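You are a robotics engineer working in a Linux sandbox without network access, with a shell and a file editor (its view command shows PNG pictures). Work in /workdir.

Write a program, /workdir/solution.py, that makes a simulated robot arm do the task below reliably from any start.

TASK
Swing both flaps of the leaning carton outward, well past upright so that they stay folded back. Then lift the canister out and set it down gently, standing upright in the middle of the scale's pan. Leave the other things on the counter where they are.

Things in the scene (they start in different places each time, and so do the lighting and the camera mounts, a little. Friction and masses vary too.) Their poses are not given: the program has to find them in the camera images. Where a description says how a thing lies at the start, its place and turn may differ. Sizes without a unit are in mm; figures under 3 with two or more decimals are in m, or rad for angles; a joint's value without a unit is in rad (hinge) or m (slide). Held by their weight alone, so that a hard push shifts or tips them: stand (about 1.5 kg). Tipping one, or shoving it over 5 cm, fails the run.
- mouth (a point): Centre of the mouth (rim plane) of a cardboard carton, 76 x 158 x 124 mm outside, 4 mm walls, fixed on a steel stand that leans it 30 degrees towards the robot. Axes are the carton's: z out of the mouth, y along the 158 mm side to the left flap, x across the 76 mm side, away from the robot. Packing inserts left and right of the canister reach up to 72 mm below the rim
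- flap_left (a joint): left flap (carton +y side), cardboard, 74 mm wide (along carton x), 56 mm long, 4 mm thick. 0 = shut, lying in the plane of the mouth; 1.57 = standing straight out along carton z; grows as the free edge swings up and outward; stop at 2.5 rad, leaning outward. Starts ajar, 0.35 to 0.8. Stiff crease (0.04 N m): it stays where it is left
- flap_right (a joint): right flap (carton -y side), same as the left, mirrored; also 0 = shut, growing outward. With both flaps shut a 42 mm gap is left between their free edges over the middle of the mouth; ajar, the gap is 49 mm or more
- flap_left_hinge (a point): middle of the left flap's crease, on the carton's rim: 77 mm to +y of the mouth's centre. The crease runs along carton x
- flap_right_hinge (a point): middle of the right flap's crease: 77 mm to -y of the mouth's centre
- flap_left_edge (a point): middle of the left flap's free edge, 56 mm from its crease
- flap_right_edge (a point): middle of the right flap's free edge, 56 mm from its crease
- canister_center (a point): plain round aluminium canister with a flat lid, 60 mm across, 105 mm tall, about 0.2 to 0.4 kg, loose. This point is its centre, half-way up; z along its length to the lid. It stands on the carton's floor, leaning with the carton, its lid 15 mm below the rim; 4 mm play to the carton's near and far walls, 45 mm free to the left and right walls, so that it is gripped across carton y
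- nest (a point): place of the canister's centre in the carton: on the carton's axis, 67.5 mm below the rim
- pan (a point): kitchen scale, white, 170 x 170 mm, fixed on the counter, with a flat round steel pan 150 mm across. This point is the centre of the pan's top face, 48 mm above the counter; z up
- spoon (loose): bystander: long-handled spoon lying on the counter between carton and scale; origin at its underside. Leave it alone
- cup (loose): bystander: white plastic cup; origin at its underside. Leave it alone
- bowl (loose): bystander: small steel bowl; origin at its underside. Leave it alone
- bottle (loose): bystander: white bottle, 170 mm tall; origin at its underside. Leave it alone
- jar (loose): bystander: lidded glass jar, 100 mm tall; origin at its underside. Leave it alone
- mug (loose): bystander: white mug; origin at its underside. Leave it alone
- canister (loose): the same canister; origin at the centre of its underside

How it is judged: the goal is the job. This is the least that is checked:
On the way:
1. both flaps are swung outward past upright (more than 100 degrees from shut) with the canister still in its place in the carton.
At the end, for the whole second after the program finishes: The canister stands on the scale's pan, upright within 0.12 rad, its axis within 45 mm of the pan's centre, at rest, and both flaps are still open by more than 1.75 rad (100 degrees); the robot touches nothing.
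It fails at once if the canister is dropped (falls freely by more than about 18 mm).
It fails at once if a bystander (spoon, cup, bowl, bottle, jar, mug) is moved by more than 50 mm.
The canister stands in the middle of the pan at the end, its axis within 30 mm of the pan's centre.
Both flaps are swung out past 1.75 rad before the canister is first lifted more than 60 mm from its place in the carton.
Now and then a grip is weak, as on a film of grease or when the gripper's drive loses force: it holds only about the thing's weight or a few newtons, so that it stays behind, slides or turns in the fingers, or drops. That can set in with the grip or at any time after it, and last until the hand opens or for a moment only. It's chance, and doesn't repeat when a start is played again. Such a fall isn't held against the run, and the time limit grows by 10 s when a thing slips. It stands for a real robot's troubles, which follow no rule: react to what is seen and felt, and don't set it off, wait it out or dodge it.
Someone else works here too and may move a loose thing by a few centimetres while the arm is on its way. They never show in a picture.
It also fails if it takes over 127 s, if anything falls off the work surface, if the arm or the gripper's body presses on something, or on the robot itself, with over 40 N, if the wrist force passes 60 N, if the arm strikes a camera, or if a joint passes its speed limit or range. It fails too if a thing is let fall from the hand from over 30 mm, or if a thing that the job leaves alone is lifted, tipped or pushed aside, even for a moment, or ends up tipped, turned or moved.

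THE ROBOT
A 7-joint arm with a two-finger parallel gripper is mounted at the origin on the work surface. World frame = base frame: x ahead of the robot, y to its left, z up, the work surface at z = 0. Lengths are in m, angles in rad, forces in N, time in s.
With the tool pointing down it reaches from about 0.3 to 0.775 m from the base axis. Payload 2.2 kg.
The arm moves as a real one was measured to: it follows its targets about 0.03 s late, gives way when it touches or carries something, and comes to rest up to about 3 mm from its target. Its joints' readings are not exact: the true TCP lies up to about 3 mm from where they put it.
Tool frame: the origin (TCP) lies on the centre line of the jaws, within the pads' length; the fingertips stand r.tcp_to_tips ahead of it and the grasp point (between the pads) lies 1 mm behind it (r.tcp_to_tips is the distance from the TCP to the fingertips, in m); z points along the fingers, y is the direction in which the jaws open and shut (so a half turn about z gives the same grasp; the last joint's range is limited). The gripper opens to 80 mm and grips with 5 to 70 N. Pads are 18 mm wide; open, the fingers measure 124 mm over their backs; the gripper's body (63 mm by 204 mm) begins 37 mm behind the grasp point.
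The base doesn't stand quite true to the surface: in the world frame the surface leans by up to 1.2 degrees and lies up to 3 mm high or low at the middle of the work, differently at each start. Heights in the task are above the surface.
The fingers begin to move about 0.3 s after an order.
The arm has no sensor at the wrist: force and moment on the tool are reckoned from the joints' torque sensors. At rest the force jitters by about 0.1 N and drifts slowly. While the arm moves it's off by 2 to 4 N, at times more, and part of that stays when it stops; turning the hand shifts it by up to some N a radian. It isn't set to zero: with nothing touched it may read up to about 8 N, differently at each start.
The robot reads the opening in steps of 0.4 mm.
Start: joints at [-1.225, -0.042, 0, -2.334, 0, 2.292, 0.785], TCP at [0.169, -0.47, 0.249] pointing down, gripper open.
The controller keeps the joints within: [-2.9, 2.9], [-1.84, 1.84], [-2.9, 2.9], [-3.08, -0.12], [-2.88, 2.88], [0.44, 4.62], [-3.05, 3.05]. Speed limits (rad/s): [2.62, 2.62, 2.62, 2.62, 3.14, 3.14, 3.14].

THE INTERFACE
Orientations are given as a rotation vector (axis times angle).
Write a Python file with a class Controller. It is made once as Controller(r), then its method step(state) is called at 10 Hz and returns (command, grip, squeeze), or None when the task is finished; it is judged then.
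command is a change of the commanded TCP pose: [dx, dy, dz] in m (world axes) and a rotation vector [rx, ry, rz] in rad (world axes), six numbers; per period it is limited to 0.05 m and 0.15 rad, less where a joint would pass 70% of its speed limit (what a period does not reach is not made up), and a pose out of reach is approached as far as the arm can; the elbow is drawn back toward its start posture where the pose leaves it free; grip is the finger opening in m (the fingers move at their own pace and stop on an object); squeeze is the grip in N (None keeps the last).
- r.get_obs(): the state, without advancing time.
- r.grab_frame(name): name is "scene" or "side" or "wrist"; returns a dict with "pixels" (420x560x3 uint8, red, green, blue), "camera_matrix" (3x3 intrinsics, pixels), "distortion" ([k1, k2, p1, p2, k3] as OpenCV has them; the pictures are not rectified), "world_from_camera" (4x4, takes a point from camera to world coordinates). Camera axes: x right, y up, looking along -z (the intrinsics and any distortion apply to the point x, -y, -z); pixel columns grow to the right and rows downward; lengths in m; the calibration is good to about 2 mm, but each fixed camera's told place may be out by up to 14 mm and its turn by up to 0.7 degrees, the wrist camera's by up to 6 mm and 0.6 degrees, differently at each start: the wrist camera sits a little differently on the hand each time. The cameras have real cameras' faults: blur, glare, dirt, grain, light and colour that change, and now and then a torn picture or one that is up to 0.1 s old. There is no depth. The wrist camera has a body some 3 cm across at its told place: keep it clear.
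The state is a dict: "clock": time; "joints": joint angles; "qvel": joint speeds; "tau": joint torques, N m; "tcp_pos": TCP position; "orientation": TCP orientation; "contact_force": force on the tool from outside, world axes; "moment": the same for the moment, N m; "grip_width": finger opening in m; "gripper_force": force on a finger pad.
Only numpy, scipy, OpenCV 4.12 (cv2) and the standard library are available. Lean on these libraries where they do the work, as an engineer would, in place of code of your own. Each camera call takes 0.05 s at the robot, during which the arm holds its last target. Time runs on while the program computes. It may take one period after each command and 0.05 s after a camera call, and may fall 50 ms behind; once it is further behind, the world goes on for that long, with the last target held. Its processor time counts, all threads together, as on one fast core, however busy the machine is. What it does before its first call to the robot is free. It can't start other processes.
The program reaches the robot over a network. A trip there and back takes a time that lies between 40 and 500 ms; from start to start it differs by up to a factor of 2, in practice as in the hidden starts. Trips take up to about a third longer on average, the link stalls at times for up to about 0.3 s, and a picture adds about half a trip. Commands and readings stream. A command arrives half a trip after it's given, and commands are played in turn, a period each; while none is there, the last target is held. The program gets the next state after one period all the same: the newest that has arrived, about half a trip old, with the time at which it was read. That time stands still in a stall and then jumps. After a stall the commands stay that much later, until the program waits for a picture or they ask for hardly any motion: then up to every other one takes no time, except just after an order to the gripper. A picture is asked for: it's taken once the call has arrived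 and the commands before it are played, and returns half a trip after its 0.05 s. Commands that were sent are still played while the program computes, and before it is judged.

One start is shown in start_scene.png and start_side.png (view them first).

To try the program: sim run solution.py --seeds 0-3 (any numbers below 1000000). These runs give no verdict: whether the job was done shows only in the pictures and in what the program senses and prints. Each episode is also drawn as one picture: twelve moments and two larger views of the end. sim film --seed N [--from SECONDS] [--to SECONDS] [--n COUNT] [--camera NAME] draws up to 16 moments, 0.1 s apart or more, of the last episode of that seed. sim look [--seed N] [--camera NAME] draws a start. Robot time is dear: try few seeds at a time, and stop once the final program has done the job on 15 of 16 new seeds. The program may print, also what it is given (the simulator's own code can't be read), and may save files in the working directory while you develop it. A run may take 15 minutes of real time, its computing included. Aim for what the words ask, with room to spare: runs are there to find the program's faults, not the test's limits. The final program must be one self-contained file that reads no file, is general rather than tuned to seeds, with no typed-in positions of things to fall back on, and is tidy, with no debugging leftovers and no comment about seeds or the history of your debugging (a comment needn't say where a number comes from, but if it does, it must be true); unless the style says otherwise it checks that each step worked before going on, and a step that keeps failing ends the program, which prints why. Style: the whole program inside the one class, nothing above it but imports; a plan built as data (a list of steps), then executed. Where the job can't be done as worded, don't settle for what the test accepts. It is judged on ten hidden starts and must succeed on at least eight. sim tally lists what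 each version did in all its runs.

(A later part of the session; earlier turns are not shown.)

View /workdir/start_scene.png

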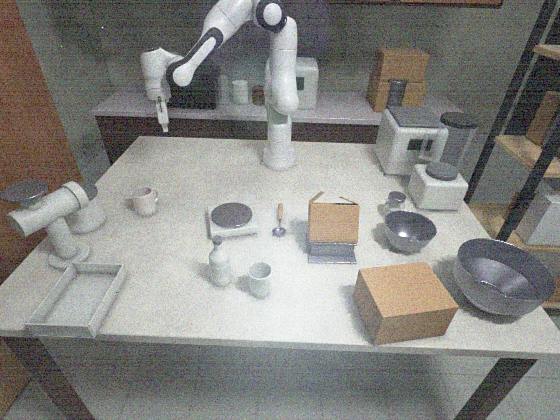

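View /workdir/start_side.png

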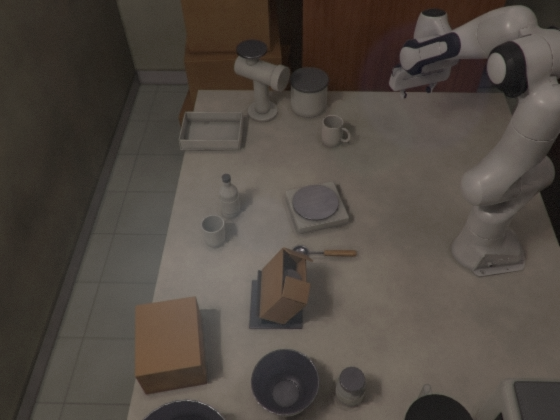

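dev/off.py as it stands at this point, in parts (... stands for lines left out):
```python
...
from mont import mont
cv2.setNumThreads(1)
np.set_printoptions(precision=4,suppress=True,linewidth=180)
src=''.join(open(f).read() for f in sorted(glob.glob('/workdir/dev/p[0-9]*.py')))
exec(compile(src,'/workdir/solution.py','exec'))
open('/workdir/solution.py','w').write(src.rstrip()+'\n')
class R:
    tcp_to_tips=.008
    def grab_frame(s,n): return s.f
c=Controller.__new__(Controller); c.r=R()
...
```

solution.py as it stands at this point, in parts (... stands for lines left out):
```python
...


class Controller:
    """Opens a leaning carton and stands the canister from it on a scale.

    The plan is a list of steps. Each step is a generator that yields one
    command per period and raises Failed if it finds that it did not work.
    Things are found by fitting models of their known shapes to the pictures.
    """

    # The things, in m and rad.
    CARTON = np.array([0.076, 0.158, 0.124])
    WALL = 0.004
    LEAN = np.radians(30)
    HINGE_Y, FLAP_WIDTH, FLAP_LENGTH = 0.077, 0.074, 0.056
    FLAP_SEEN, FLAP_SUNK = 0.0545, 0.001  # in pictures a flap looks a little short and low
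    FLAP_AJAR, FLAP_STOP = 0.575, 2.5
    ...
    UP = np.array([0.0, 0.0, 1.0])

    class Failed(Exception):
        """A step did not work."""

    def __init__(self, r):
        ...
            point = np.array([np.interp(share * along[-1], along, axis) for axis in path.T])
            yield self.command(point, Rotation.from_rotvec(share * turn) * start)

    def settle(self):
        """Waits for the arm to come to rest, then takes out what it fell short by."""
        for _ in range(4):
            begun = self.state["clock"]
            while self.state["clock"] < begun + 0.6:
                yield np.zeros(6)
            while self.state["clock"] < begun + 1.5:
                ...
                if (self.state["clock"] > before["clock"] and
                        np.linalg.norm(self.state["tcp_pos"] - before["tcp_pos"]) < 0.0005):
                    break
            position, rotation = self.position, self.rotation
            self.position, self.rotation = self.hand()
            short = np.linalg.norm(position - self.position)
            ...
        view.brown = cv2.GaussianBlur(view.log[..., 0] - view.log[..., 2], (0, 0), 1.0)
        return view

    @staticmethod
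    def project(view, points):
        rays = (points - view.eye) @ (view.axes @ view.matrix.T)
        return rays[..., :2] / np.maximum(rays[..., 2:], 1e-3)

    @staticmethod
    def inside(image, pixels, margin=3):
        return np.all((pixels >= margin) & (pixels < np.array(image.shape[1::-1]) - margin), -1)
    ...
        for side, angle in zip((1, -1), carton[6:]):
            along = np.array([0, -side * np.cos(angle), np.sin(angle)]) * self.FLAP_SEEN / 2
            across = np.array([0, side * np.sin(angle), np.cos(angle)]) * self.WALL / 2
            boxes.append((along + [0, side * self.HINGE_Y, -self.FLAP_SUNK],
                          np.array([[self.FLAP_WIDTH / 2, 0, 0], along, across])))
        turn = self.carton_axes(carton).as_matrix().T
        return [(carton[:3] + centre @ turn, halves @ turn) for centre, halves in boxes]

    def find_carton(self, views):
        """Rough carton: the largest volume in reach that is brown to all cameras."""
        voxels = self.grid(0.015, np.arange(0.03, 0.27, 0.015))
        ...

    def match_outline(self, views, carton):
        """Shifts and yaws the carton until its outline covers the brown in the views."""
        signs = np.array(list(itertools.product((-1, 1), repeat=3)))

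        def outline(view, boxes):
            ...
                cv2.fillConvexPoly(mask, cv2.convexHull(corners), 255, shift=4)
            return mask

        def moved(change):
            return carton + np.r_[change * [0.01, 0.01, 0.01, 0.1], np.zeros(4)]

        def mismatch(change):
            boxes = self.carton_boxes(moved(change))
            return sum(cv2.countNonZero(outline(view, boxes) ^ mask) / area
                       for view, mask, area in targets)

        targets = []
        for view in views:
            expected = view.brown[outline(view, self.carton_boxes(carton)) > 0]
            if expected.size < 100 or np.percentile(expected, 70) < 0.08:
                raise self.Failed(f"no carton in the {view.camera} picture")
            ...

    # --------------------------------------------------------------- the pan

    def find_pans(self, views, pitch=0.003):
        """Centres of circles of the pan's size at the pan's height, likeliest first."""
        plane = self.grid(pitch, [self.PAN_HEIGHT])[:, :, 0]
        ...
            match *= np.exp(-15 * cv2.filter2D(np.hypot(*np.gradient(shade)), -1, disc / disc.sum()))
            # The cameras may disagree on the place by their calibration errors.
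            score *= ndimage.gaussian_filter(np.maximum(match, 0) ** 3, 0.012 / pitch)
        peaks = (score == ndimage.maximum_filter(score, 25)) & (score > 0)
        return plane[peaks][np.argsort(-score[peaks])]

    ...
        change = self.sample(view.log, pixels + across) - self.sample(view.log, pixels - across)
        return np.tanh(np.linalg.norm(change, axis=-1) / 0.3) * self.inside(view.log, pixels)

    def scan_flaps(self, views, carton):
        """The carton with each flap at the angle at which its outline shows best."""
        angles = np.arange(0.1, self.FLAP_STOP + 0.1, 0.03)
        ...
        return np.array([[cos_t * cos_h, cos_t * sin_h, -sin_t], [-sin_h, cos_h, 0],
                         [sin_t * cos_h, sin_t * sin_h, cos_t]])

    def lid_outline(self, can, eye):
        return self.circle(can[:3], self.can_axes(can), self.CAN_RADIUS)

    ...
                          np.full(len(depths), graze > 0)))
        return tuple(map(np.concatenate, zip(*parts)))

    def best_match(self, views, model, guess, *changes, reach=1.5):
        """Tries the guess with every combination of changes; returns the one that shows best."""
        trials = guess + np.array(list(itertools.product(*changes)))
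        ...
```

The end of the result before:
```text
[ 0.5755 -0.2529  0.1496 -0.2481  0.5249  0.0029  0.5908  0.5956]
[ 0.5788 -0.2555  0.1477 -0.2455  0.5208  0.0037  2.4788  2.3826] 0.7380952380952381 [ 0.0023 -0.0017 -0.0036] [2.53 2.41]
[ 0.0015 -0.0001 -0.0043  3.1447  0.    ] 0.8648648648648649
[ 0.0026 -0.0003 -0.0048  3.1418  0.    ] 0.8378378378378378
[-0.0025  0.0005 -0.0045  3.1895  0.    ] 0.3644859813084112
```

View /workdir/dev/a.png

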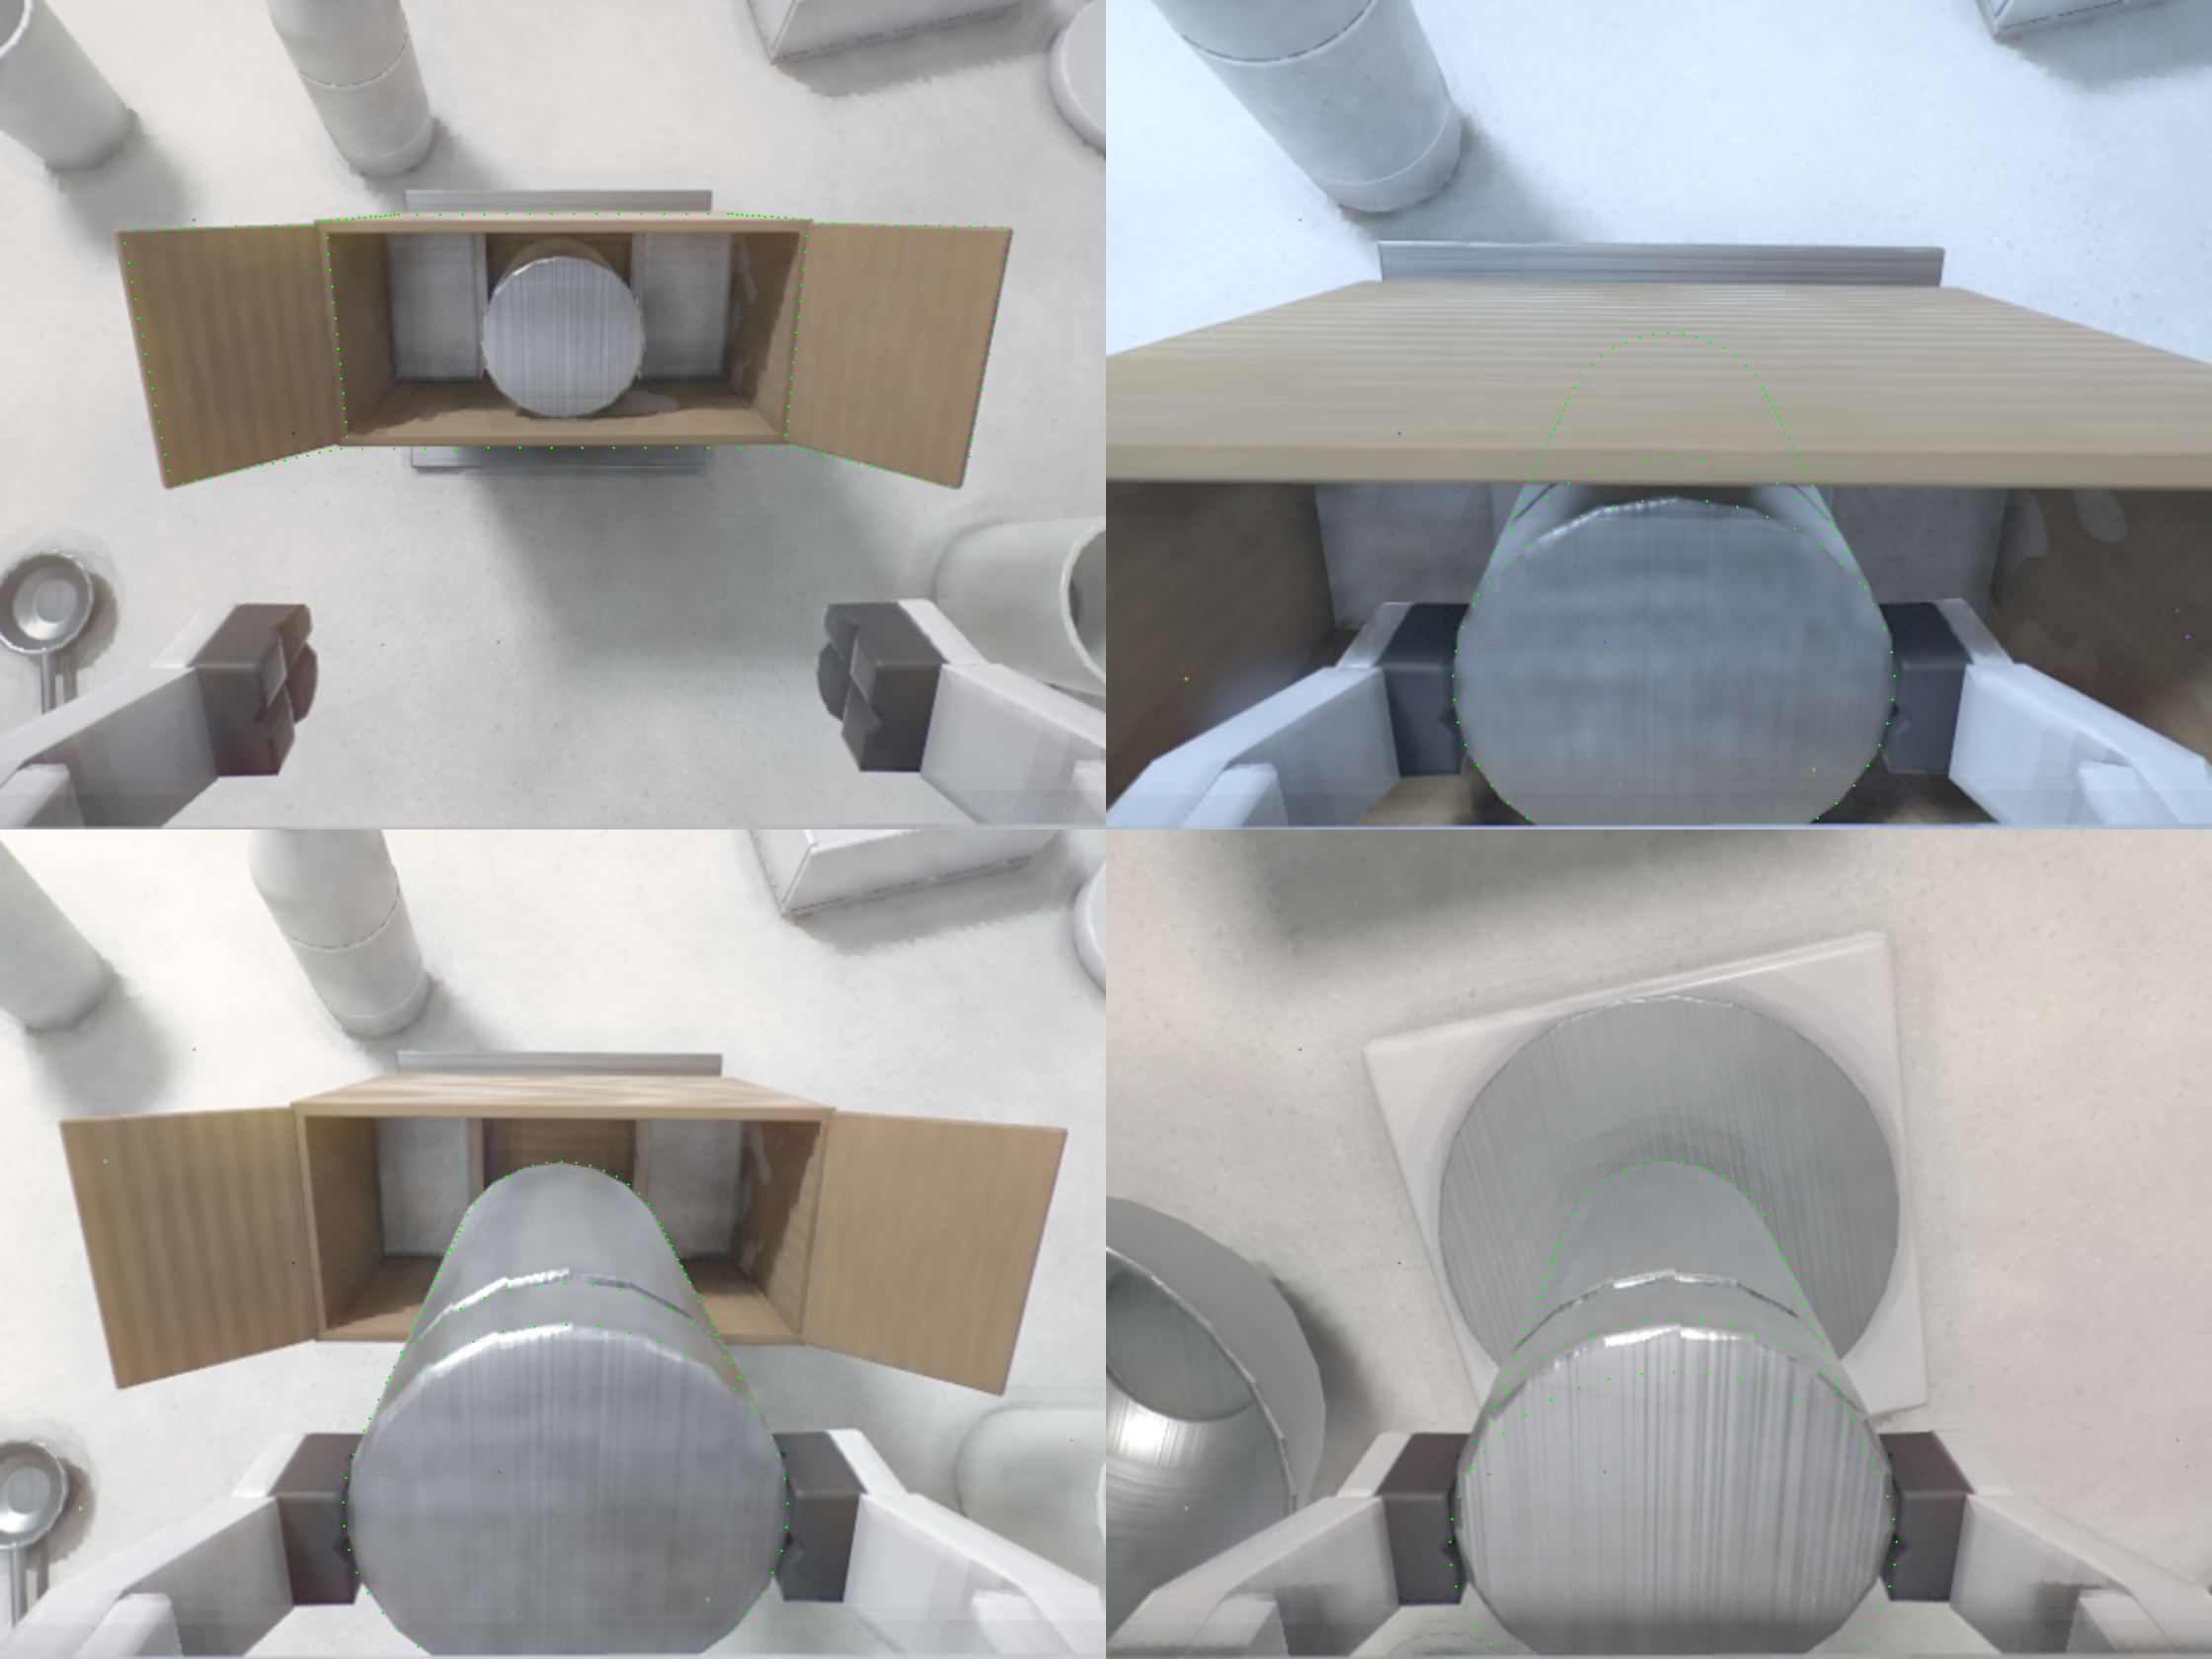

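```bash
cd /workdir; cat > dev/p0_head.py <<'E'
import itertools
from collections import Counter, namedtuple
from functools import partial
from types import SimpleNamespace

import cv2
import numpy as np
from scipy import ndimage, optimize
from scipy.spatial.distance import cdist
from scipy.spatial.transform import Rotation


class Controller:
    """Opens a leaning carton and stands the canister from it on a scale.

    The plan is a list of steps. Each step is a generator that yields one
    command per period and raises Failed if it finds that it did not work.
    Things are found by fitting models of their known shapes to the pictures.
    Units are m, rad, N and s.
    """

    # The things.
    CARTON = np.array([0.076, 0.158, 0.124])
    WALL = 0.004
    LEAN = np.radians(30)
    HINGE_Y, FLAP_WIDTH, FLAP_LENGTH = 0.077, 0.074, 0.056
    FLAP_AJAR, FLAP_FOLDED, FLAP_STOP = 0.575, 2.2, 2.5
    CAN_RADIUS, CAN_HEIGHT = 0.030, 0.105
    LID_DEPTH = 0.015  # below the carton's rim
    LID_SEAM = 0.016  # below the lid's top
    PAN_RADIUS, PAN_HEIGHT = 0.075, 0.048

    # The robot.
    PERIOD = 0.1
    REACH = (0.3, 0.775)
    OPEN, PAD_WIDTH = 0.08, 0.018
    DOWN = Rotation.from_euler("x", np.pi)
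    UP = np.array([0.0, 0.0, 1.0])

    # The job.
    SQUEEZE = 60
    GRIP_DEPTH = 0.008  # TCP below the lid; any deeper, the gripper's body presses on the flaps
    TRAVEL_HEIGHT = 0.28
    CENTRED = 0.02
    TRIES = 4

    Step = namedtuple("Step", "name action retry_from")

    class Failed(Exception):
        """A step did not work."""

E
cat > dev/p1_plan.py <<'E'
    def __init__(self, r):
        cv2.setNumThreads(1)
        self.r = r
        self.state = r.get_obs()
        self.home = self.position, self.rotation = self.hand()
        self.grip = self.OPEN
        self.mount = np.zeros(6)  # correction to the wrist camera's told pose
        self.first_views = self.pans = self.pan = self.carton = None
        self.can = None  # the canister where it was last seen at rest
        self.held = None  # the canister in the tool frame
        self.in_carton, self.done = True, False
        self.commands = self.execute(self.plan())

    def step(self, state):
        self.state = state
        command = next(self.commands, None)
        return None if command is None else (command, self.grip, self.SQUEEZE)

    def plan(self):
        return [self.Step(*step) for step in (
            ("survey", self.survey, "survey"),
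            ("measure pan", self.measure_pan, "measure pan"),
            ("measure carton", self.measure_carton, "measure carton"),
            ("feel lid", self.feel_lid, "measure carton"),
            ("open left flap", partial(self.open_flap, 1), "measure carton"),
            ("open right flap", partial(self.open_flap, -1), "measure carton"),
            ("check flaps", self.check_flaps, "measure carton"),
            ("find canister", self.find_canister, "find canister"),
            ("grip", self.grip_canister, "find canister"),
            ("lift", self.lift, "find canister"),
            ("carry", self.carry, "find canister"),
            ("set down", self.set_down, "find canister"),
            ("check canister", self.check_canister, "find canister"),
        )]

    def execute(self, plan):
        names, failures, index = [step.name for step in plan], Counter(), 0
        while not self.done:
            step = plan[index]
            try:
                yield from step.action()
                index += 1
            except self.Failed as reason:
                print(f"{self.state['clock']:.1f} s: '{step.name}' failed: {reason}")
                failures[step.name] += 1
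                yield from self.back_off()
                if failures[step.name] == self.TRIES:
                    print(f"Giving up: '{step.name}' failed {self.TRIES} times.")
                    return
                index = names.index(step.retry_from)
        print(f"{self.state['clock']:.1f} s: the canister stands in the middle of the pan.")

    # ----------------------------------------------------------------- steps

    def survey(self):
        yield from self.wait(self.PERIOD)
        self.first_views = [self.look("scene"), self.look("side")]
        self.carton = self.find_carton(self.first_views)
        self.pans = itertools.cycle(self.find_pans(self.first_views)[:3])

    def measure_pan(self):
        rough = next(self.pans)
        yield from self.travel(rough + 0.25 * self.UP, self.DOWN)
        view = yield from self.wrist_view()
        self.pan, support = self.fit_edges([view], self.pan_outline, self.find_pans([view])[0],
                                           [0.02] * 3, (10, 5, 3))
        self.note('pan', self.pan, support)
        if support < 0.55 or np.any(abs(self.pan - rough) > [0.06, 0.06, 0.02]):
            raise self.Failed("the circle that was seen from afar is not the pan")

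    def measure_carton(self):
        """Turning the hand between the pictures shows up the wrist camera's mounting error."""
        views = []
        for tips, twist in (([-0.04, 0.02, 0.16], -0.5), ([0, 0, 0.11], 0.5),
                            ([0, -0.025, 0.14], np.pi / 2)):
            yield from self.move(self.at_carton(tips), self.facing_carton(twist))
            views.append((yield from self.wrist_view()))
        spread = [0.02, 0.02, 0.02, 0.2, 0.012, 0.012, 0.3, 0.3]
        carton = self.match_outline(views, self.carton)
        carton, _ = self.fit_edges(views, self.carton_outline, carton, spread, (12, 6), True)
        carton = self.scan_flaps(views, carton)
        carton[4:6] = self.LEAN, 0
        self.carton, support = self.fit_edges(views, self.carton_outline, carton, spread,
                                              (10, 5, 3), True)
        self.note('carton', self.carton, support, self.mount)
        if support < 0.55:
            self.carton = self.match_outline(views[-1:], carton)
            raise self.Failed("the carton's outline does not fit the pictures")

    def feel_lid(self):
        """Corrects the carton's distance, which pictures give least well, by touching the lid."""
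        self.grip = 0
        axis = self.carton_axes(self.carton).apply(self.UP)
        yield from self.move(self.at_carton([0, 0, 0.06]))
        yield from self.settle()
        yield from self.move(self.at_carton([0, 0, 0.008 - self.LID_DEPTH]), speed=0.08)
        touched = yield from self.touch(-axis, 0.028)
        error = self.position - self.at_carton([0, 0, -self.LID_DEPTH])
        self.note('lid', touched, error @ axis)
        if not touched:
            raise self.Failed("the lid is not where the pictures put it")
        self.carton[:3] += (error @ axis) * axis

    def open_flap(self, side):
        """Swings a flap with the narrow side of the shut fingers.

        Up to upright the fingers follow the free edge, rising a little faster than it does, so
        that friction lifts the flap and cannot jam it. From there the tips push on its face.
        """
        angle = self.carton[6 if side > 0 else 7]
        if angle > self.FLAP_FOLDED + 0.1:
            return
        angles = np.linspace(angle - 0.15, self.FLAP_STOP, 40)
        overlap = np.interp(angles, [0.2, 1.4], [0.026, 0.014])
        rising = angles < np.pi / 2
        radius = self.FLAP_LENGTH - overlap * ~rising
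        y = self.HINGE_Y - radius * np.cos(angles) - self.WALL / 2 * np.sin(angles)
        z = radius * np.sin(angles) - self.WALL / 2 * np.cos(angles) - overlap * rising
        arc = np.c_[0 * y, side * (y - self.PAD_WIDTH / 2), np.maximum(z, 0.006 - self.LID_DEPTH)]
        clear = self.FLAP_LENGTH + 0.01
        yield from self.move(self.at_carton([arc[0] * self.UP, arc[0]]), speed=0.06)
        yield from self.watch_force(self.move(self.at_carton(arc), speed=0.035))
        yield from self.move(self.at_carton([[0, side * self.HINGE_Y, clear], [0, 0, clear]]),
                             speed=0.12)

    def check_flaps(self):
        view = yield from self.look_into_carton()
        spread = [0.02, 0.02, 0.02, 0.1, 0.003, 0.003, 0.1, 0.1]
        carton = self.match_outline([view], np.r_[self.carton[:6], [self.FLAP_STOP] * 2])
        carton, _ = self.fit_edges([view], self.carton_outline, carton, spread, (10, 6, 3))
        carton, support = self.fit_edges([view], self.carton_outline,
                                         self.scan_flaps([view], carton), spread, (5, 3))
        shift = self.carton_axes(carton).inv().apply(carton[:3] - self.carton[:3])
        self.note('flaps', carton[6:], support, shift)
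        self.carton[6:] = carton[6:]
        if support < 0.45 or min(carton[6:]) < self.FLAP_FOLDED:
            raise self.Failed("the flaps are not seen to be folded back")
        if np.any(abs(shift) > [0.01, 0.01, 0.02]):
            raise self.Failed("the carton has moved")

    def find_canister(self):
        if self.in_carton:
            self.can = self.find_lid_in_carton((yield from self.look_into_carton()))
            if self.can is not None:
                return
        self.can = yield from self.search_counter()
        self.in_carton = self.can is None
        if self.can is None:
            raise self.Failed("the canister is nowhere to be seen")
        self.done = self.stands_on_pan(self.can)

    def grip_canister(self):
        grasp, rotation = self.choose_grasp()
        ahead = rotation.apply(self.UP)
        stroke = 0.02 if self.can[3] < 1 else 0.045
        if self.in_carton:
            yield from self.move(grasp - 0.07 * ahead, rotation)
        else:
            yield from self.travel(grasp - 0.09 * ahead, rotation)
        yield from self.settle()
        yield from self.move(grasp - stroke * ahead, speed=0.08)
        yield from self.touch(ahead, stroke, speed=0.015)
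        if np.linalg.norm(self.position - grasp) > 0.005:
            raise self.Failed("something is in the fingers' way")
        yield from self.set_fingers(0)
        self.note('grip', self.state['grip_width'], self.state['gripper_force'])
        if not self.holding() or self.state["gripper_force"] < self.SQUEEZE / 2:
            raise self.Failed("the fingers have no firm hold of the canister")
        axis = rotation.inv().apply(self.can_axes(self.can)[2])
        self.held = np.r_[rotation.inv().apply(self.can[:3] - self.position),
                          np.arctan2(axis[0], axis[2]), 0]

    def lift(self):
        """Lifts a little and looks whether the canister has come along before going on."""
        start, gripped = self.position, self.held
        way = self.carton_axes(self.carton).apply(self.UP) if self.in_carton else self.UP
        yield from self.watch_hold(self.move(start + 0.04 * way, speed=0.06))
        yield from self.measure_hold()
        if self.held[2] - gripped[2] > 0.012 or self.state["gripper_force"] < self.SQUEEZE / 2:
            raise self.Failed("the canister is slipping")
        if self.in_carton:
            out = self.CAN_HEIGHT + self.LID_DEPTH + 0.04
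        else:
            out = self.TRAVEL_HEIGHT - start[2]
        yield from self.watch_hold(self.move(start + out * way, speed=0.12))

    def carry(self):
        """Turns the canister upright on a path that keeps its base above the carton's flaps."""
        rotation = self.upright_rotation()
        top = self.carton_outline(self.carton, self.UP)[0][:, 2].max()
        end = self.pan + 0.03 * self.UP - rotation.apply(self.can_base(self.held))
        path = np.array([self.position + share * (end - self.position) for share in (0.1, 0.7, 1, 1)])
        path[:3, 2] = end[2] + np.array([1, 1, 0.2]) * (top - self.pan[2])
        yield from self.watch_hold(self.move(path, rotation, speed=0.22))
        self.in_carton = False

    def set_down(self):
        yield from self.watch_hold(self.settle())
        yield from self.measure_hold()
        axis = self.rotation.apply(self.can_axes(self.held)[2])
        rotation = Rotation.align_vectors(self.UP, axis)[0] * self.rotation
        yield from self.move(self.pan + 0.012 * self.UP - rotation.apply(self.can_base(self.held)),
                             rotation, speed=0.05, turn_speed=0.4)
        if not (yield from self.watch_hold(self.touch(-self.UP, 0.06))):
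            raise self.Failed("the canister did not meet the pan")
        self.note('down', self.position + rotation.apply(self.can_base(self.held)) - self.pan)
        self.held = None
        yield from self.back_off()

    def check_canister(self):
        lid = self.pan + self.CAN_HEIGHT * self.UP
        yield from self.travel(lid + [-0.02, 0, 0.13], self.DOWN)
        for _ in range(2):
            view = yield from self.wrist_view()
            span = np.arange(-0.024, 0.025, 0.002)
            trials = self.variations(np.r_[lid, 0, 0], span, span, [0], [0], [0])
            self.can, support = self.fit_edges([view], self.lid_outline,
                                               self.best_match([view], self.lid_outline, trials),
                                               [0.005, 0.005, 0.004, 0, 0], (4, 3))
            self.note('final', self.can[:3] - lid, support)
            self.done = support > 0.55 and self.stands_on_pan(self.can)
            if self.done:
                return
        raise self.Failed("the canister is not seen standing in the middle of the pan")

    # -------------------------------------------------------- parts of steps

    def back_off(self):
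        """Puts down whatever is still held, lets go and draws the hand back along its fingers."""
        if self.held is not None and self.holding():
            way = self.carton_axes(self.carton).apply(self.UP) if self.in_carton else self.UP
            yield from self.touch(-way, self.position[2], speed=0.015)
        self.held = None
        if self.can is not None:
            yield from self.set_fingers(self.OPEN)
        if self.position[2] < self.TRAVEL_HEIGHT - 0.03:
            yield from self.move(self.position - 0.07 * self.rotation.apply(self.UP), speed=0.1)

    def look_into_carton(self):
        self.grip = self.OPEN
        yield from self.move(self.at_carton([-0.03, 0, 0.14]), self.facing_carton(0))
        return (yield from self.wrist_view())

    def search_counter(self):
        """Looks for a fallen canister wherever the counter has changed since the survey."""
        lost_at = self.position
        yield from self.travel(*self.home)
        spots = self.changed_spots([self.look("scene"), self.look("side")], lost_at)
        for spot in spots[:2]:
            views = []
            for side in (-0.04, 0.04):
                yield from self.travel([spot[0] - 0.02, spot[1] + side, self.TRAVEL_HEIGHT], self.DOWN)
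                views.append((yield from self.wrist_view()))
            can = self.find_loose_can(views, spot)
            if can is not None:
                return can
        return None

    def choose_grasp(self):
        """TCP pose for gripping the lid's end; a lying canister is gripped at 45 degrees."""
        lid, axis = self.can[:3], self.can_axes(self.can)[2]
        if self.in_carton:
            return lid - self.GRIP_DEPTH * axis, self.facing_carton(0)
        grasp, outward = lid - 0.017 * axis, np.arctan2(lid[1], lid[0])
        if self.can[3] < 1:
            turns = [(outward + yaw, 0) for yaw in (0, 0.4, -0.4, 0.8, -0.8, 1.2, -1.2, 1.6, 2.0, 2.4)]
        else:
            turns = sorted([(self.can[4], np.pi / 4), (self.can[4] + np.pi, -np.pi / 4)],
                           key=lambda turn: -np.cos(turn[0] - outward - 0.5))[:1]
        body = self.variations(0, [-0.03, 0.03], np.linspace(-0.1, 0.1, 9), [-0.04, -0.08, -0.12])
        fingers = self.variations(0, [0], [-0.055, 0.055], [0, -0.02])
        hand = np.vstack([body, fingers, self.camera_in_hand.eye])
        carton = self.carton_outline(self.carton, self.UP)[0]
        rotations = [Rotation.from_euler("ZY", turn) * self.DOWN for turn in turns]
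        room = [min(cdist(grasp + r.apply(hand), carton).min(), 0.035) for r in rotations]
        self.note('room', room)
        if max(room) < 0.012:
            raise self.Failed("the canister is too close to the carton to be gripped")
        return grasp, rotations[np.argmax(room)]

    def upright_rotation(self):
        """A turn of the hand that holds the canister upright and is in easy reach at the pan."""
        axis = self.can_axes(self.held)[2]
        pitch = np.arctan2(-axis[0], -axis[2])
        yaw = np.arctan2(self.pan[1], self.pan[0]) + (1.7 if pitch > 0.3 else 0)
        return Rotation.from_euler("ZY", [yaw, pitch]) * self.DOWN

    def measure_hold(self):
        """Updates how the canister sits in the fingers, where it can slide and turn."""
        view = yield from self.wrist_view()
        if not self.holding():
            raise self.Failed("the canister has left the fingers")
        views = [SimpleNamespace(**{**vars(view), **vars(self.camera_in_hand)})]
        trials = self.variations(self.held, np.arange(-4, 5, 2) * 0.001, [0],
                                 np.arange(-6, 17, 2) * 0.001, np.arange(-12, 13) * 0.05, [0])
        unturned = trials[trials[:, 3] == self.held[3]]
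        fits = [self.fit_edges(views, self.can_outline, self.best_match(views, self.can_outline, t, 3),
                               [0.003, 0.003, 0.004, 0.03, 0], (6, 4, 3))[0] for t in (unturned, trials)]
        plain, turned = self.match_scores(views, self.can_outline, fits)
        self.note('hold', self.held, fits[0], fits[1], plain, turned)
        self.held = fits[1] if turned > 1.2 * plain else fits[0]

    def holding(self):
        return abs(self.state["grip_width"] - 2 * self.CAN_RADIUS) < 0.006

    def stands_on_pan(self, can):
        return can[3] < 0.1 and np.linalg.norm(self.can_base(can) - self.pan) < self.CENTRED

    def at_carton(self, tips):
        """Where the TCP is when the fingertips, facing the mouth, are at tips in carton axes."""
        tcp = np.asarray(tips) + self.r.tcp_to_tips * self.UP
        return self.carton[:3] + self.carton_axes(self.carton).apply(tcp)

    def facing_carton(self, twist):
        return self.carton_axes(self.carton) * Rotation.from_euler("z", twist) * self.DOWN

E
python3 - <<'E'
s=open('dev/p2_motion.py').read()
s=s.replace("""    def settle(self):""","""    def travel(self, position, rotation):
        \"\"\"Moves up, across above everything on the counter, and down.\"\"\"
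        start, end = (np.r_[p[:2], max(p[2], self.TRAVEL_HEIGHT)] for p in (self.position, position))
        yield from self.move([start, end], rotation)
        if end[2] > position[2]:
            yield from self.move(position, speed=0.15)

    def touch(self, direction, distance, speed=0.01):
        \"\"\"Creeps on until something pushes back, and rests against it. Returns whether it did.\"\"\"
        count = round(distance / (speed * self.PERIOD))
        readings = []

        def pushed():
            readings.append(-self.state["contact_force"] @ direction)
            return readings[-1] > np.median(readings[-40:]) + 3.5

        for left in reversed(range(count)):
            yield self.command(self.position + direction * distance / count, self.rotation)
            if pushed() or not left:
                # The readings lag: a real contact grows while the last commands are played.
                yield from self.come_to_rest()
                if pushed():
                    short = (self.position - self.hand()[0]) @ direction
                    yield from self.move(self.position - short * direction)
                    return True
        return False

    def watch_force(self, motion):
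        \"\"\"Plays a motion, and gives way if it meets resistance.\"\"\"
        readings = []
        for command in motion:
            yield command
            readings.append(self.state["contact_force"])
            if len(readings) > 8 and np.linalg.norm(readings[-1] - np.median(readings, 0)) > 8:
                yield from self.move(self.hand()[0])
                raise self.Failed("the hand met resistance")

    def watch_hold(self, motion):
        \"\"\"Plays a motion for as long as the canister is between the fingers.\"\"\"
        while self.holding():
            try:
                yield next(motion)
            except StopIteration as end:
                return end.value
        raise self.Failed("the canister has left the fingers")

    def set_fingers(self, opening):
        self.grip = opening
        yield from self.come_to_rest("grip_width", 1.0)

    def come_to_rest(self, reading="tcp_pos", least=0.6):
        \"\"\"Waits for the commands sent to be played and for a reading to stop changing.\"\"\"
        begun = self.state["clock"]
        while self.state["clock"] < begun + least + 1:
            before = self.state
            yield np.zeros(6)
            if (self.state["clock"] > max(before["clock"], begun + least) and
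                    np.linalg.norm(self.state[reading] - before[reading]) < 0.0005):
                return

    def settle(self):""")
a=s.index("            begun = self.state[\"clock\"]\n            while self.state[\"clock\"] < begun + 0.6");b=s.index("            position, rotation = self.position, self.rotation")
s=s[:a]+"            yield from self.come_to_rest()\n"+s[b:]
open('dev/p2_motion.py','w').write(s)

s=open('dev/p3_coarse.py').read()
s=s.replace("FLAP_SEEN","FLAP_LENGTH").replace("-self.FLAP_SUNK","0")
s=s.replace("""    @staticmethod
    def project(""","""    def wrist_view(self):
        \"\"\"Takes a picture with the hand at rest, and notes where its camera is in the tool frame.\"\"\"
        yield from self.wait(0.3)
        view = self.look("wrist")
        self.state = self.r.get_obs()
        if self.camera_in_hand is None:
            position, rotation = self.hand()
            self.camera_in_hand = SimpleNamespace(eye=rotation.inv().apply(view.eye - position),
                                                  axes=rotation.inv().as_matrix() @ view.axes)
        return view

    @staticmethod
    def project(""")
a=s.index("        signs = np.array");b=s.index("        def moved(change)")
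s=s[:a]+s[b:]
s=s.replace("    def find_carton(","""    def box_mask(self, view, boxes):
        signs = self.variations(0, *[(-1, 1)] * 3)
        mask = np.zeros(view.brown.shape, np.uint8)
        for centre, halves in boxes:
            corners = (self.project(view, centre + signs @ halves) * 16).astype(np.int32)
            cv2.fillConvexPoly(mask, cv2.convexHull(corners), 255, shift=4)
        return mask

    def find_carton(""").replace("(outline(view,","(self.box_mask(view,").replace("[outline(view,","[self.box_mask(view,")
s=s.replace("    def find_pans(","""    def pan_outline(self, centre, eye):
        return self.circle(centre, np.eye(3), self.PAN_RADIUS)

    def find_pans(""")
open('dev/p3_coarse.py','w').write(s)
s=open('dev/p1_plan.py').read()
s=s.replace("self.first_views = self.pans =","self.camera_in_hand = self.first_views = self.pans =")
open('dev/p1_plan.py','w').write(s)

s=open('dev/p5_can.py').read()
s=s[:s.index("    def best_match")]
s=s.replace("    def lid_outline(","""    def can_base(self, can):
        return can[:3] - self.CAN_HEIGHT * self.can_axes(can)[2]

    def lid_outline(""")
s+='''    def find_lid_in_carton(self, view):
        """The canister on the carton's floor or, after a slip, higher up; None if it isn't there."""
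        lids = self.variations([0, 0, -self.LID_DEPTH], np.arange(-8, 9, 2) * 0.001,
                               np.arange(-44, 45, 2) * 0.001, [0, 0.016, 0.032, 0.048])
        lids = self.carton[:3] + self.carton_axes(self.carton).apply(lids)
        trials = np.c_[lids, np.tile([self.carton[4], self.carton[3] + np.pi], (len(lids), 1))]
        guess = self.best_match([view], self.lid_outline, trials, 2)
        can, support = self.fit_edges([view], self.lid_outline, guess, [0.005] * 3 + [0, 0], (4, 3))
        axis = self.can_axes(can)[2]
        raised = (can[:3] - self.carton[:3]) @ axis + self.LID_DEPTH
        self.note('lid in carton', self.carton_axes(self.carton).inv().apply(can[:3] - self.carton[:3]), support)
        if raised < 0.02:
            sight = can[:3] - view.eye
            can[:3] -= sight * raised / (sight @ axis)
        return can if support > 0.65 else None

    def changed_spots(self, views, near, pitch=0.005):
        """Places on the counter or the pan that differ from the survey, likeliest first."""
        floor = self.grid(pitch, [0.0])[:, :, 0]
        floor[np.linalg.norm(floor[..., :2] - self.pan[:2], axis=-1) < self.PAN_RADIUS, 2] = self.pan[2]
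        boxes = [box for angle in (0.35, 0.8, self.FLAP_STOP)
                 for box in self.carton_boxes(np.r_[self.carton[:6], angle, angle])]
        score = np.exp(-np.linalg.norm(floor[..., :2] - near[:2], axis=-1) / 0.6)
        for now, before in zip(views, self.first_views):
            change = now.log - before.log
            change = cv2.GaussianBlur(change, (0, 0), 1) - cv2.blur(change, (81, 81))
            change = np.linalg.norm(change, axis=2)
            change = np.tanh(np.maximum(change - 1.5 * np.median(change), 0) / 0.25)
            # Where the carton is in the way, this camera says neither yes nor no.
            change[cv2.dilate(self.box_mask(now, boxes), np.ones((15, 15))) > 0] = 0.2
            score *= self.sample(cv2.GaussianBlur(change, (0, 0), 4),
                                 self.project(now, floor + self.CAN_RADIUS * self.UP))
        score = ndimage.gaussian_filter(score, 0.015 / pitch)
        self.note('spots', self.peaks(np.dstack([floor, score]), score)[:3])
        return self.peaks(floor, score)

    def find_loose_can(self, views, spot):
        """The canister standing or lying near a spot on the surface; None if it isn't there."""
        def placed(x, y, z, tilt, heading):
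            can = np.array([x, y, z + (self.CAN_RADIUS if tilt else self.CAN_HEIGHT / 2), tilt, heading])
            can[:3] += self.CAN_HEIGHT / 2 * self.can_axes(can)[2]
            return can

        def outline(place, eye):
            return self.can_outline(placed(*place), eye)

        wide, close, fits = np.arange(-7, 8) * 0.006, np.arange(-2, 3) * 0.002, []
        for tilt, headings in ((0, [0]), (np.pi / 2, np.arange(0, np.pi, 0.175))):
            rough = self.best_match(views, outline, self.variations(
                np.r_[spot, tilt, 0], wide, wide, [0], [0], headings), 4)
            trials = self.variations(rough, close, close, 2 * close, [0], [-0.06, 0, 0.06])
            best, support = self.fit_edges(views, outline, self.best_match(views, outline, trials),
                                           [0.005, 0.005, 0.005, 0, 0.1 * tilt], (4, 3))
            # Only the lid's seam tells the ends of a lying canister apart.
            fits += [(best + [0, 0, 0, 0, turn], support) for turn in (0, np.pi)]
        scores = self.match_scores(views, outline, [fit[0] for fit in fits])
        self.note('loose', fits[0], fits[2], scores)
        best, support = fits[np.argmax(scores)]
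        return placed(*best) if support > 0.45 else None
'''
open('dev/p5_can.py','w').write(s)

s=open('dev/p4_fine.py').read()
s=s.replace("    def scan_flaps(",'''    def match_scores(self, views, model, trials, reach=1.5):
        """For each trial of a model's parameters, the mean contrast across its outline."""
        scores = []
        for view in views:
            view = self.remounted(view, self.mount)
            points, tangents, seen = map(np.array, zip(*(model(t, view.eye) for t in trials)))
            scores.append((seen * self.contrast(view, points, tangents, reach)).sum(1) / seen.sum(1))
        return np.mean(scores, axis=0)

    def best_match(self, views, model, trials, reach=1.5):
        return trials[np.argmax(self.match_scores(views, model, trials, reach))]

    @staticmethod
    def variations(guess, *changes):
        """The guess with every combination of the changes listed for each of its elements."""
        return guess + np.array(list(itertools.product(*changes)))

    @staticmethod
    def peaks(places, score):
        """The places at which a map of scores has a peak, highest first."""
        top = score == ndimage.maximum_filter(score, 25)
        return places[top][np.argsort(-score[top])]

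    def scan_flaps(''')
open('dev/p4_fine.py','w').write(s)
s=open('dev/p3_coarse.py').read()
a=s.index("        peaks = (score ==")
s=s[:a]+"        return self.peaks(plane, score)\n\n"
open('dev/p3_coarse.py','w').write(s)

s=open('dev/wrap.txt').read()
s+='''    def note(s,*a): print('%.1f'%s.state['clock'],*[round(x,4) if isinstance(x,float) else x for x in a])
    def plan(s):
        def w(st):
            s.tag=st.name; yield from st.action()
        return [st._replace(action=partial(w,st)) for st in super().plan()]
'''
open('dev/wrap.txt','w').write(s)
s=open('dev/off.py').read().replace("open('/workdir/solution.py','w').write(src.rstrip()+'\\n')\n","Controller.note=lambda s,*a:print(*a)\n").replace("'/workdir/solution.py'","'/workdir/dev/dbg.py'")
open('dev/off.py','w').write(s)
E
cat > dev/mk.sh <<'E'
cd /workdir; python3 -c "
import glob
s=''.join(open(f).read() for f in sorted(glob.glob('dev/p[0-9]*.py'))).rstrip()+'\n'
open('solution.py','w').write(''.join(l for l in s.splitlines(True) if 'self.note(' not in l));open('dev/dbg.py','w').write(s+open('dev/wrap.txt').read())"
E
sh dev/mk.sh; sim run dev/dbg.py --seeds 8-11
```

```text
seed 8: ran (57.33 s, 2.02 s of it while the program computed)
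  peaks (forces smoothed over 0.04 s; joint_speed as a share of its limit): {'wrist_N': 14.24, 'joint_speed': 0.75}
  printed:
    data/run_1799216430616.pkl
    5.1 pan [ 0.6398 -0.177   0.0469] 1.0
    12.8 carton [ 0.505   0.1618  0.155   0.0556  0.5115 -0.0078  0.4802  0.7958] 0.7314 [ 0.0017  0.0005  0.0002  0.0055 -0.0026 -0.0079]
    18.6 lid True -0.0051
    31.6 flaps [2.4561 2.5044] 0.85 [0.002  0.0021 0.0009]
    33.4 lid in carton [-0.0028  0.0015 -0.0224] 1.0
    40.4 grip 0.0593 59.9892
    42.1 hold [-0.      0.0001 -0.008  -3.1416  0.    ] [-0.0027 -0.0001 -0.0069 -3.1364  0.    ] [-0.0027 -0.0001 -0.0069 -3.1364  0.    ] 0.6564 0.6564
    48.3 hold [-0.0027 -0.0001 -0.0069 -3.1364  0.    ] [-0.0034 -0.0003 -0.0061 -3.1336  0.    ] [-0.0005  0.0002 -0.0026 -3.5351  0.    ] 0.6477 0.5744
    52.3 down [ 0.      0.     -0.0007]
    55.8 final [ 0.0014  0.0007 -0.0063] 0.9583
    55.8 s: the canister stands in the middle of the pan.
seed 9: ran (97.32 s, 4.73 s of it while the program computed)
  peaks (forces smoothed over 0.04 s; joint_speed as a share of its limit): {'wrist_N': 13.02, 'joint_speed': 0.77}
  printed:
    data/run_1799216430616.pkl
    6.3 pan [0.6612 0.2021 0.0456] 0.9583
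    14.0 carton [ 0.6191 -0.2037  0.157  -0.1062  0.5141 -0.021   0.8019  0.8242] 0.8068 [-0.0026  0.0008  0.0002 -0.0006 -0.0018 -0.0008]
    20.6 lid True -0.0074
    33.7 flaps [2.5271 2.4192] 0.9 [ 0.0036 -0.0013  0.0022]
    35.3 lid in carton [-0.0011 -0.0006 -0.0208] 1.0
    41.2 grip 0.0593 59.9756
    43.1 hold [-0.      0.0002 -0.008  -3.1416  0.    ] [-0.0019 -0.     -0.0085 -3.1281  0.    ] [-0.0019 -0.     -0.0085 -3.1281  0.    ] 0.628 0.628
    49.3 hold [-0.0019 -0.     -0.0085 -3.1281  0.    ] [-0.002  -0.0001 -0.0083 -3.1314  0.    ] [ 0.0008  0.0002 -0.005  -3.5306  0.    ] 0.6367 0.7807
    54.1 down [ 0.      0.     -0.0008]
    58.1 final [ 0.0181 -0.0213  0.0027] 0.5208
    59.1 final [ 0.018  -0.0211  0.0028] 0.4583
    59.1 s: 'check canister' failed: the canister is not seen standing in the middle of the pan
    63.9 spots [[ 0.71    0.22    0.0456  0.2374]
     [ 0.785   0.175   0.      0.2345]
     [ 0.7    -0.435   0.      0.0478]]
    71.6 loose (array([0.7153, 0.2243, 0.041 , 0.    , 0.    ]), np.float64(0.5677966101694916)) (array([0.6998, 0.1725, 0.0324, 1.5708, 0.2444]), np.float64(0.5223880597014925)) [0.5181 0.5181 0.4472 0.4345]
    71.6 room [0.035, 0.035, 0.035, 0.035, 0.035, 0.035, 0.035, 0.035, 0.035, 0.035]
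    79.9 grip 0.0593 59.9993
    81.8 hold [-0.      0.     -0.017  -3.1416  0.    ] [-0.0011  0.0003 -0.02   -3.1446  0.    ] [ 0.0035  0.0003 -0.0182 -3.5564  0.    ] 0.5944 0.7133
    87.5 hold [ 0.0035  0.0003 -0.0182 -3.5564  0.    ] [ 0.0024  0.0004 -0.0183 -3.5712  0.    ] [-0.001   0.0003 -0.0201 -3.1486  0.    ] 0.4835 0.5992
    92.0 down [ 0.      0.     -0.0008]
    95.7 final [ 0.0013  0.0014 -0.0054] 0.8333
    95.7 s: the canister stands in the middle of the pan.
seed 10: stopped at 127.01 s: out of time (127.01 s, 13.08 s of it while the program computed)
  peaks (forces smoothed over 0.04 s; joint_speed as a share of its limit): {'wrist_N': 9.41, 'joint_speed': 0.7}
  printed:
    data/run_1799216430616.pkl
    4.2 pan [ 0.5714 -0.1707  0.0456] 0.875
    11.1 carton [ 0.5701  0.171   0.1543 -0.1618  0.5058 -0.0073  0.7158  0.7607] 0.8807 [ 0.0033 -0.0027 -0.0009  0.0026  0.0024 -0.0023]
    16.6 lid True -0.0004
    29.7 flaps [2.4431 2.5099] 0.9107 [ 0.0012  0.0017 -0.0027]
    31.0 lid in carton [-0.0045  0.0013 -0.0287] 1.0
    36.3 grip 0.0593 60.0002
    37.8 hold [-0.      0.0001 -0.008   3.1416  0.    ] [-0.002   0.0004 -0.0034  3.1507  0.    ] [0.0015 0.0005 0.0001 2.7711 0.    ] 0.6163 0.703
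    43.5 hold [-0.002   0.0004 -0.0034  3.1507  0.    ] [-0.0025  0.0004 -0.003   3.1481  0.    ] [0.0002 0.0005 0.0008 2.7411 0.    ] 0.7016 0.842
    48.2 down [ 0.      0.     -0.0022]
    51.7 final [-0.0017 -0.0157  0.0005] 0.4167
    52.5 final [-0.0021 -0.0152  0.0007] 0.5
    52.5 s: 'check canister' failed: the canister is not seen standing in the middle of the pan
    56.0 spots [[ 0.61   -0.165   0.0456  0.3064]
     [ 0.68    0.005   0.      0.1597]
     [ 0.2    -0.075   0.      0.0497]]
    61.2 loose (array([ 0.6246, -0.1827,  0.0369,  0.    , -0.06  ]), np.float64(0.4016393442622951)) (array([ 0.6196, -0.1987,  0.0478,  1.5708,  0.6106]), np.float64(0.29245283018867924)) [0.5923 0.5923 0.3459 0.3055]
    65.8 loose (array([0.6352, 0.0455, 0.007 , 0.    , 0.    ]), np.float64(0.3046875)) (array([ 0.6392,  0.0448, -0.009 ,  1.5708,  1.0711]), np.float64(0.41284403669724773)) [0.3397 0.3397 0.3769 0.344 ]
    65.8 s: 'find canister' failed: the canister is nowhere to be seen
    69.6 lid in carton [ 0.0101  0.0012 -0.0148] 0.6667
    75.6 grip 0.0004 0.0
    75.6 s: 'grip' failed: the fingers have no firm hold of the canister
    79.5 lid in carton [ 0.0066  0.0015 -0.0157] 0.5417
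    82.9 spots [[ 0.62   -0.175   0.0456  0.2636]
     [ 0.235  -0.155   0.      0.1605]
     [ 0.73   -0.225   0.      0.148 ]]
    88.2 loose (array([ 0.6243, -0.1827,  0.037 ,  0.    ,  0.    ]), np.float64(0.45081967213114754)) (array([ 0.6155, -0.1812,  0.0513,  1.5708, -0.0258]), np.float64(0.3490566037735849)) [0.552  0.552  0.3542 0.2596]
    88.2 room [0.035, 0.035, 0.035, 0.035, 0.035, 0.035, 0.035, 0.035, 0.035, 0.035]
    96.0 grip 0.0593 59.9982
    97.6 hold [ 0.      0.     -0.017   3.1416  0.    ] [ 0.0004  0.0004 -0.0243  3.1327  0.    ] [ 0.0025  0.0007 -0.0169  2.6901  0.    ] 0.5584 0.7073
    101.8 hold [ 0.0025  0.0007 -0.0169  2.6901  0.    ] [ 0.0045  0.0008 -0.0212  2.6867  0.    ] [ 0.0045  0.0008 -0.0212  2.6867  0.    ] 0.6968 0.6968
    105.5 down [ 0.  0. -0.]
    109.0 final [ 0.0169  0.0214 -0.0005] 0.375
    109.9 final [0.0173 0.0214 0.0006] 0.3958
    109.9 s: 'check canister' failed: the canister is not seen standing in the middle of the pan
    113.4 spots [[ 0.615  -0.165   0.0456  0.272 ]
     [ 0.68    0.005   0.      0.1589]
     [ 0.2    -0.075   0.      0.0437]]
    118.8 loose (array([ 0.6316, -0.1842,  0.0377,  0.    , -0.06  ]), np.float64(0.45)) (array([ 0.6101, -0.143 ,  0.0392,  1.5708, -0.0587]), np.float64(0.3333333333333333)) [0.6289 0.6289 0.366  0.3122]
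    123.4 loose (array([0.634 , 0.0454, 0.0104, 0.    , 0.    ]), np.float64(0.34375)) (array([ 0.6394,  0.045 , -0.0109,  1.5708,  1.0579]), np.float64(0.4036697247706422)) [0.3456 0.3456 0.3616 0.3356]
    123.4 s: 'find canister' failed: the canister is nowhere to be seen
seed 11: ran (55.51 s, 2.02 s of it while the program computed)
  peaks (forces smoothed over 0.04 s; joint_speed as a share of its limit): {'wrist_N': 14.51, 'joint_speed': 0.69}
  printed:
    data/run_1799216430616.pkl
    3.7 pan [ 0.4485 -0.2492  0.0393] 1.0
    11.8 carton [ 0.5988  0.2644  0.1479 -0.3904  0.5251 -0.0063  0.5133  0.5064] 0.8396 [-0.0011 -0.0039 -0.0013  0.0043 -0.0082 -0.0004]
    17.3 lid True -0.0021
    31.2 flaps [2.467  2.4884] 0.881 [ 0.0019  0.0013 -0.002 ]
    32.8 lid in carton [-0.0029  0.0008 -0.0244] 0.9792
    38.3 grip 0.0593 60.0002
    39.9 hold [-0.      0.0001 -0.008   3.1416  0.    ] [-0.0015 -0.0002 -0.0045  3.1574  0.    ] [ 0.0027  0.     -0.001   2.7346  0.    ] 0.6563 0.5317
    46.3 hold [-0.0015 -0.0002 -0.0045  3.1574  0.    ] [-0.0017 -0.0002 -0.004   3.1582  0.    ] [ 0.0023 -0.0004 -0.0004  2.7476  0.    ] 0.7651 0.7947
    49.9 down [ 0.     -0.      0.0028]
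    54.0 final [-0.001  -0.0005 -0.0037] 0.9167
    54.0 s: the canister stands in the middle of the pan.
seed 8 drawn, picture: /workdir/pics/film_25_8.png
seed 9 drawn, picture: /workdir/pics/film_25_9.png
seed 10 drawn, picture: /workdir/pics/film_25_10.png
seed 11 drawn, picture: /workdir/pics/film_25_11.png
4 run
```

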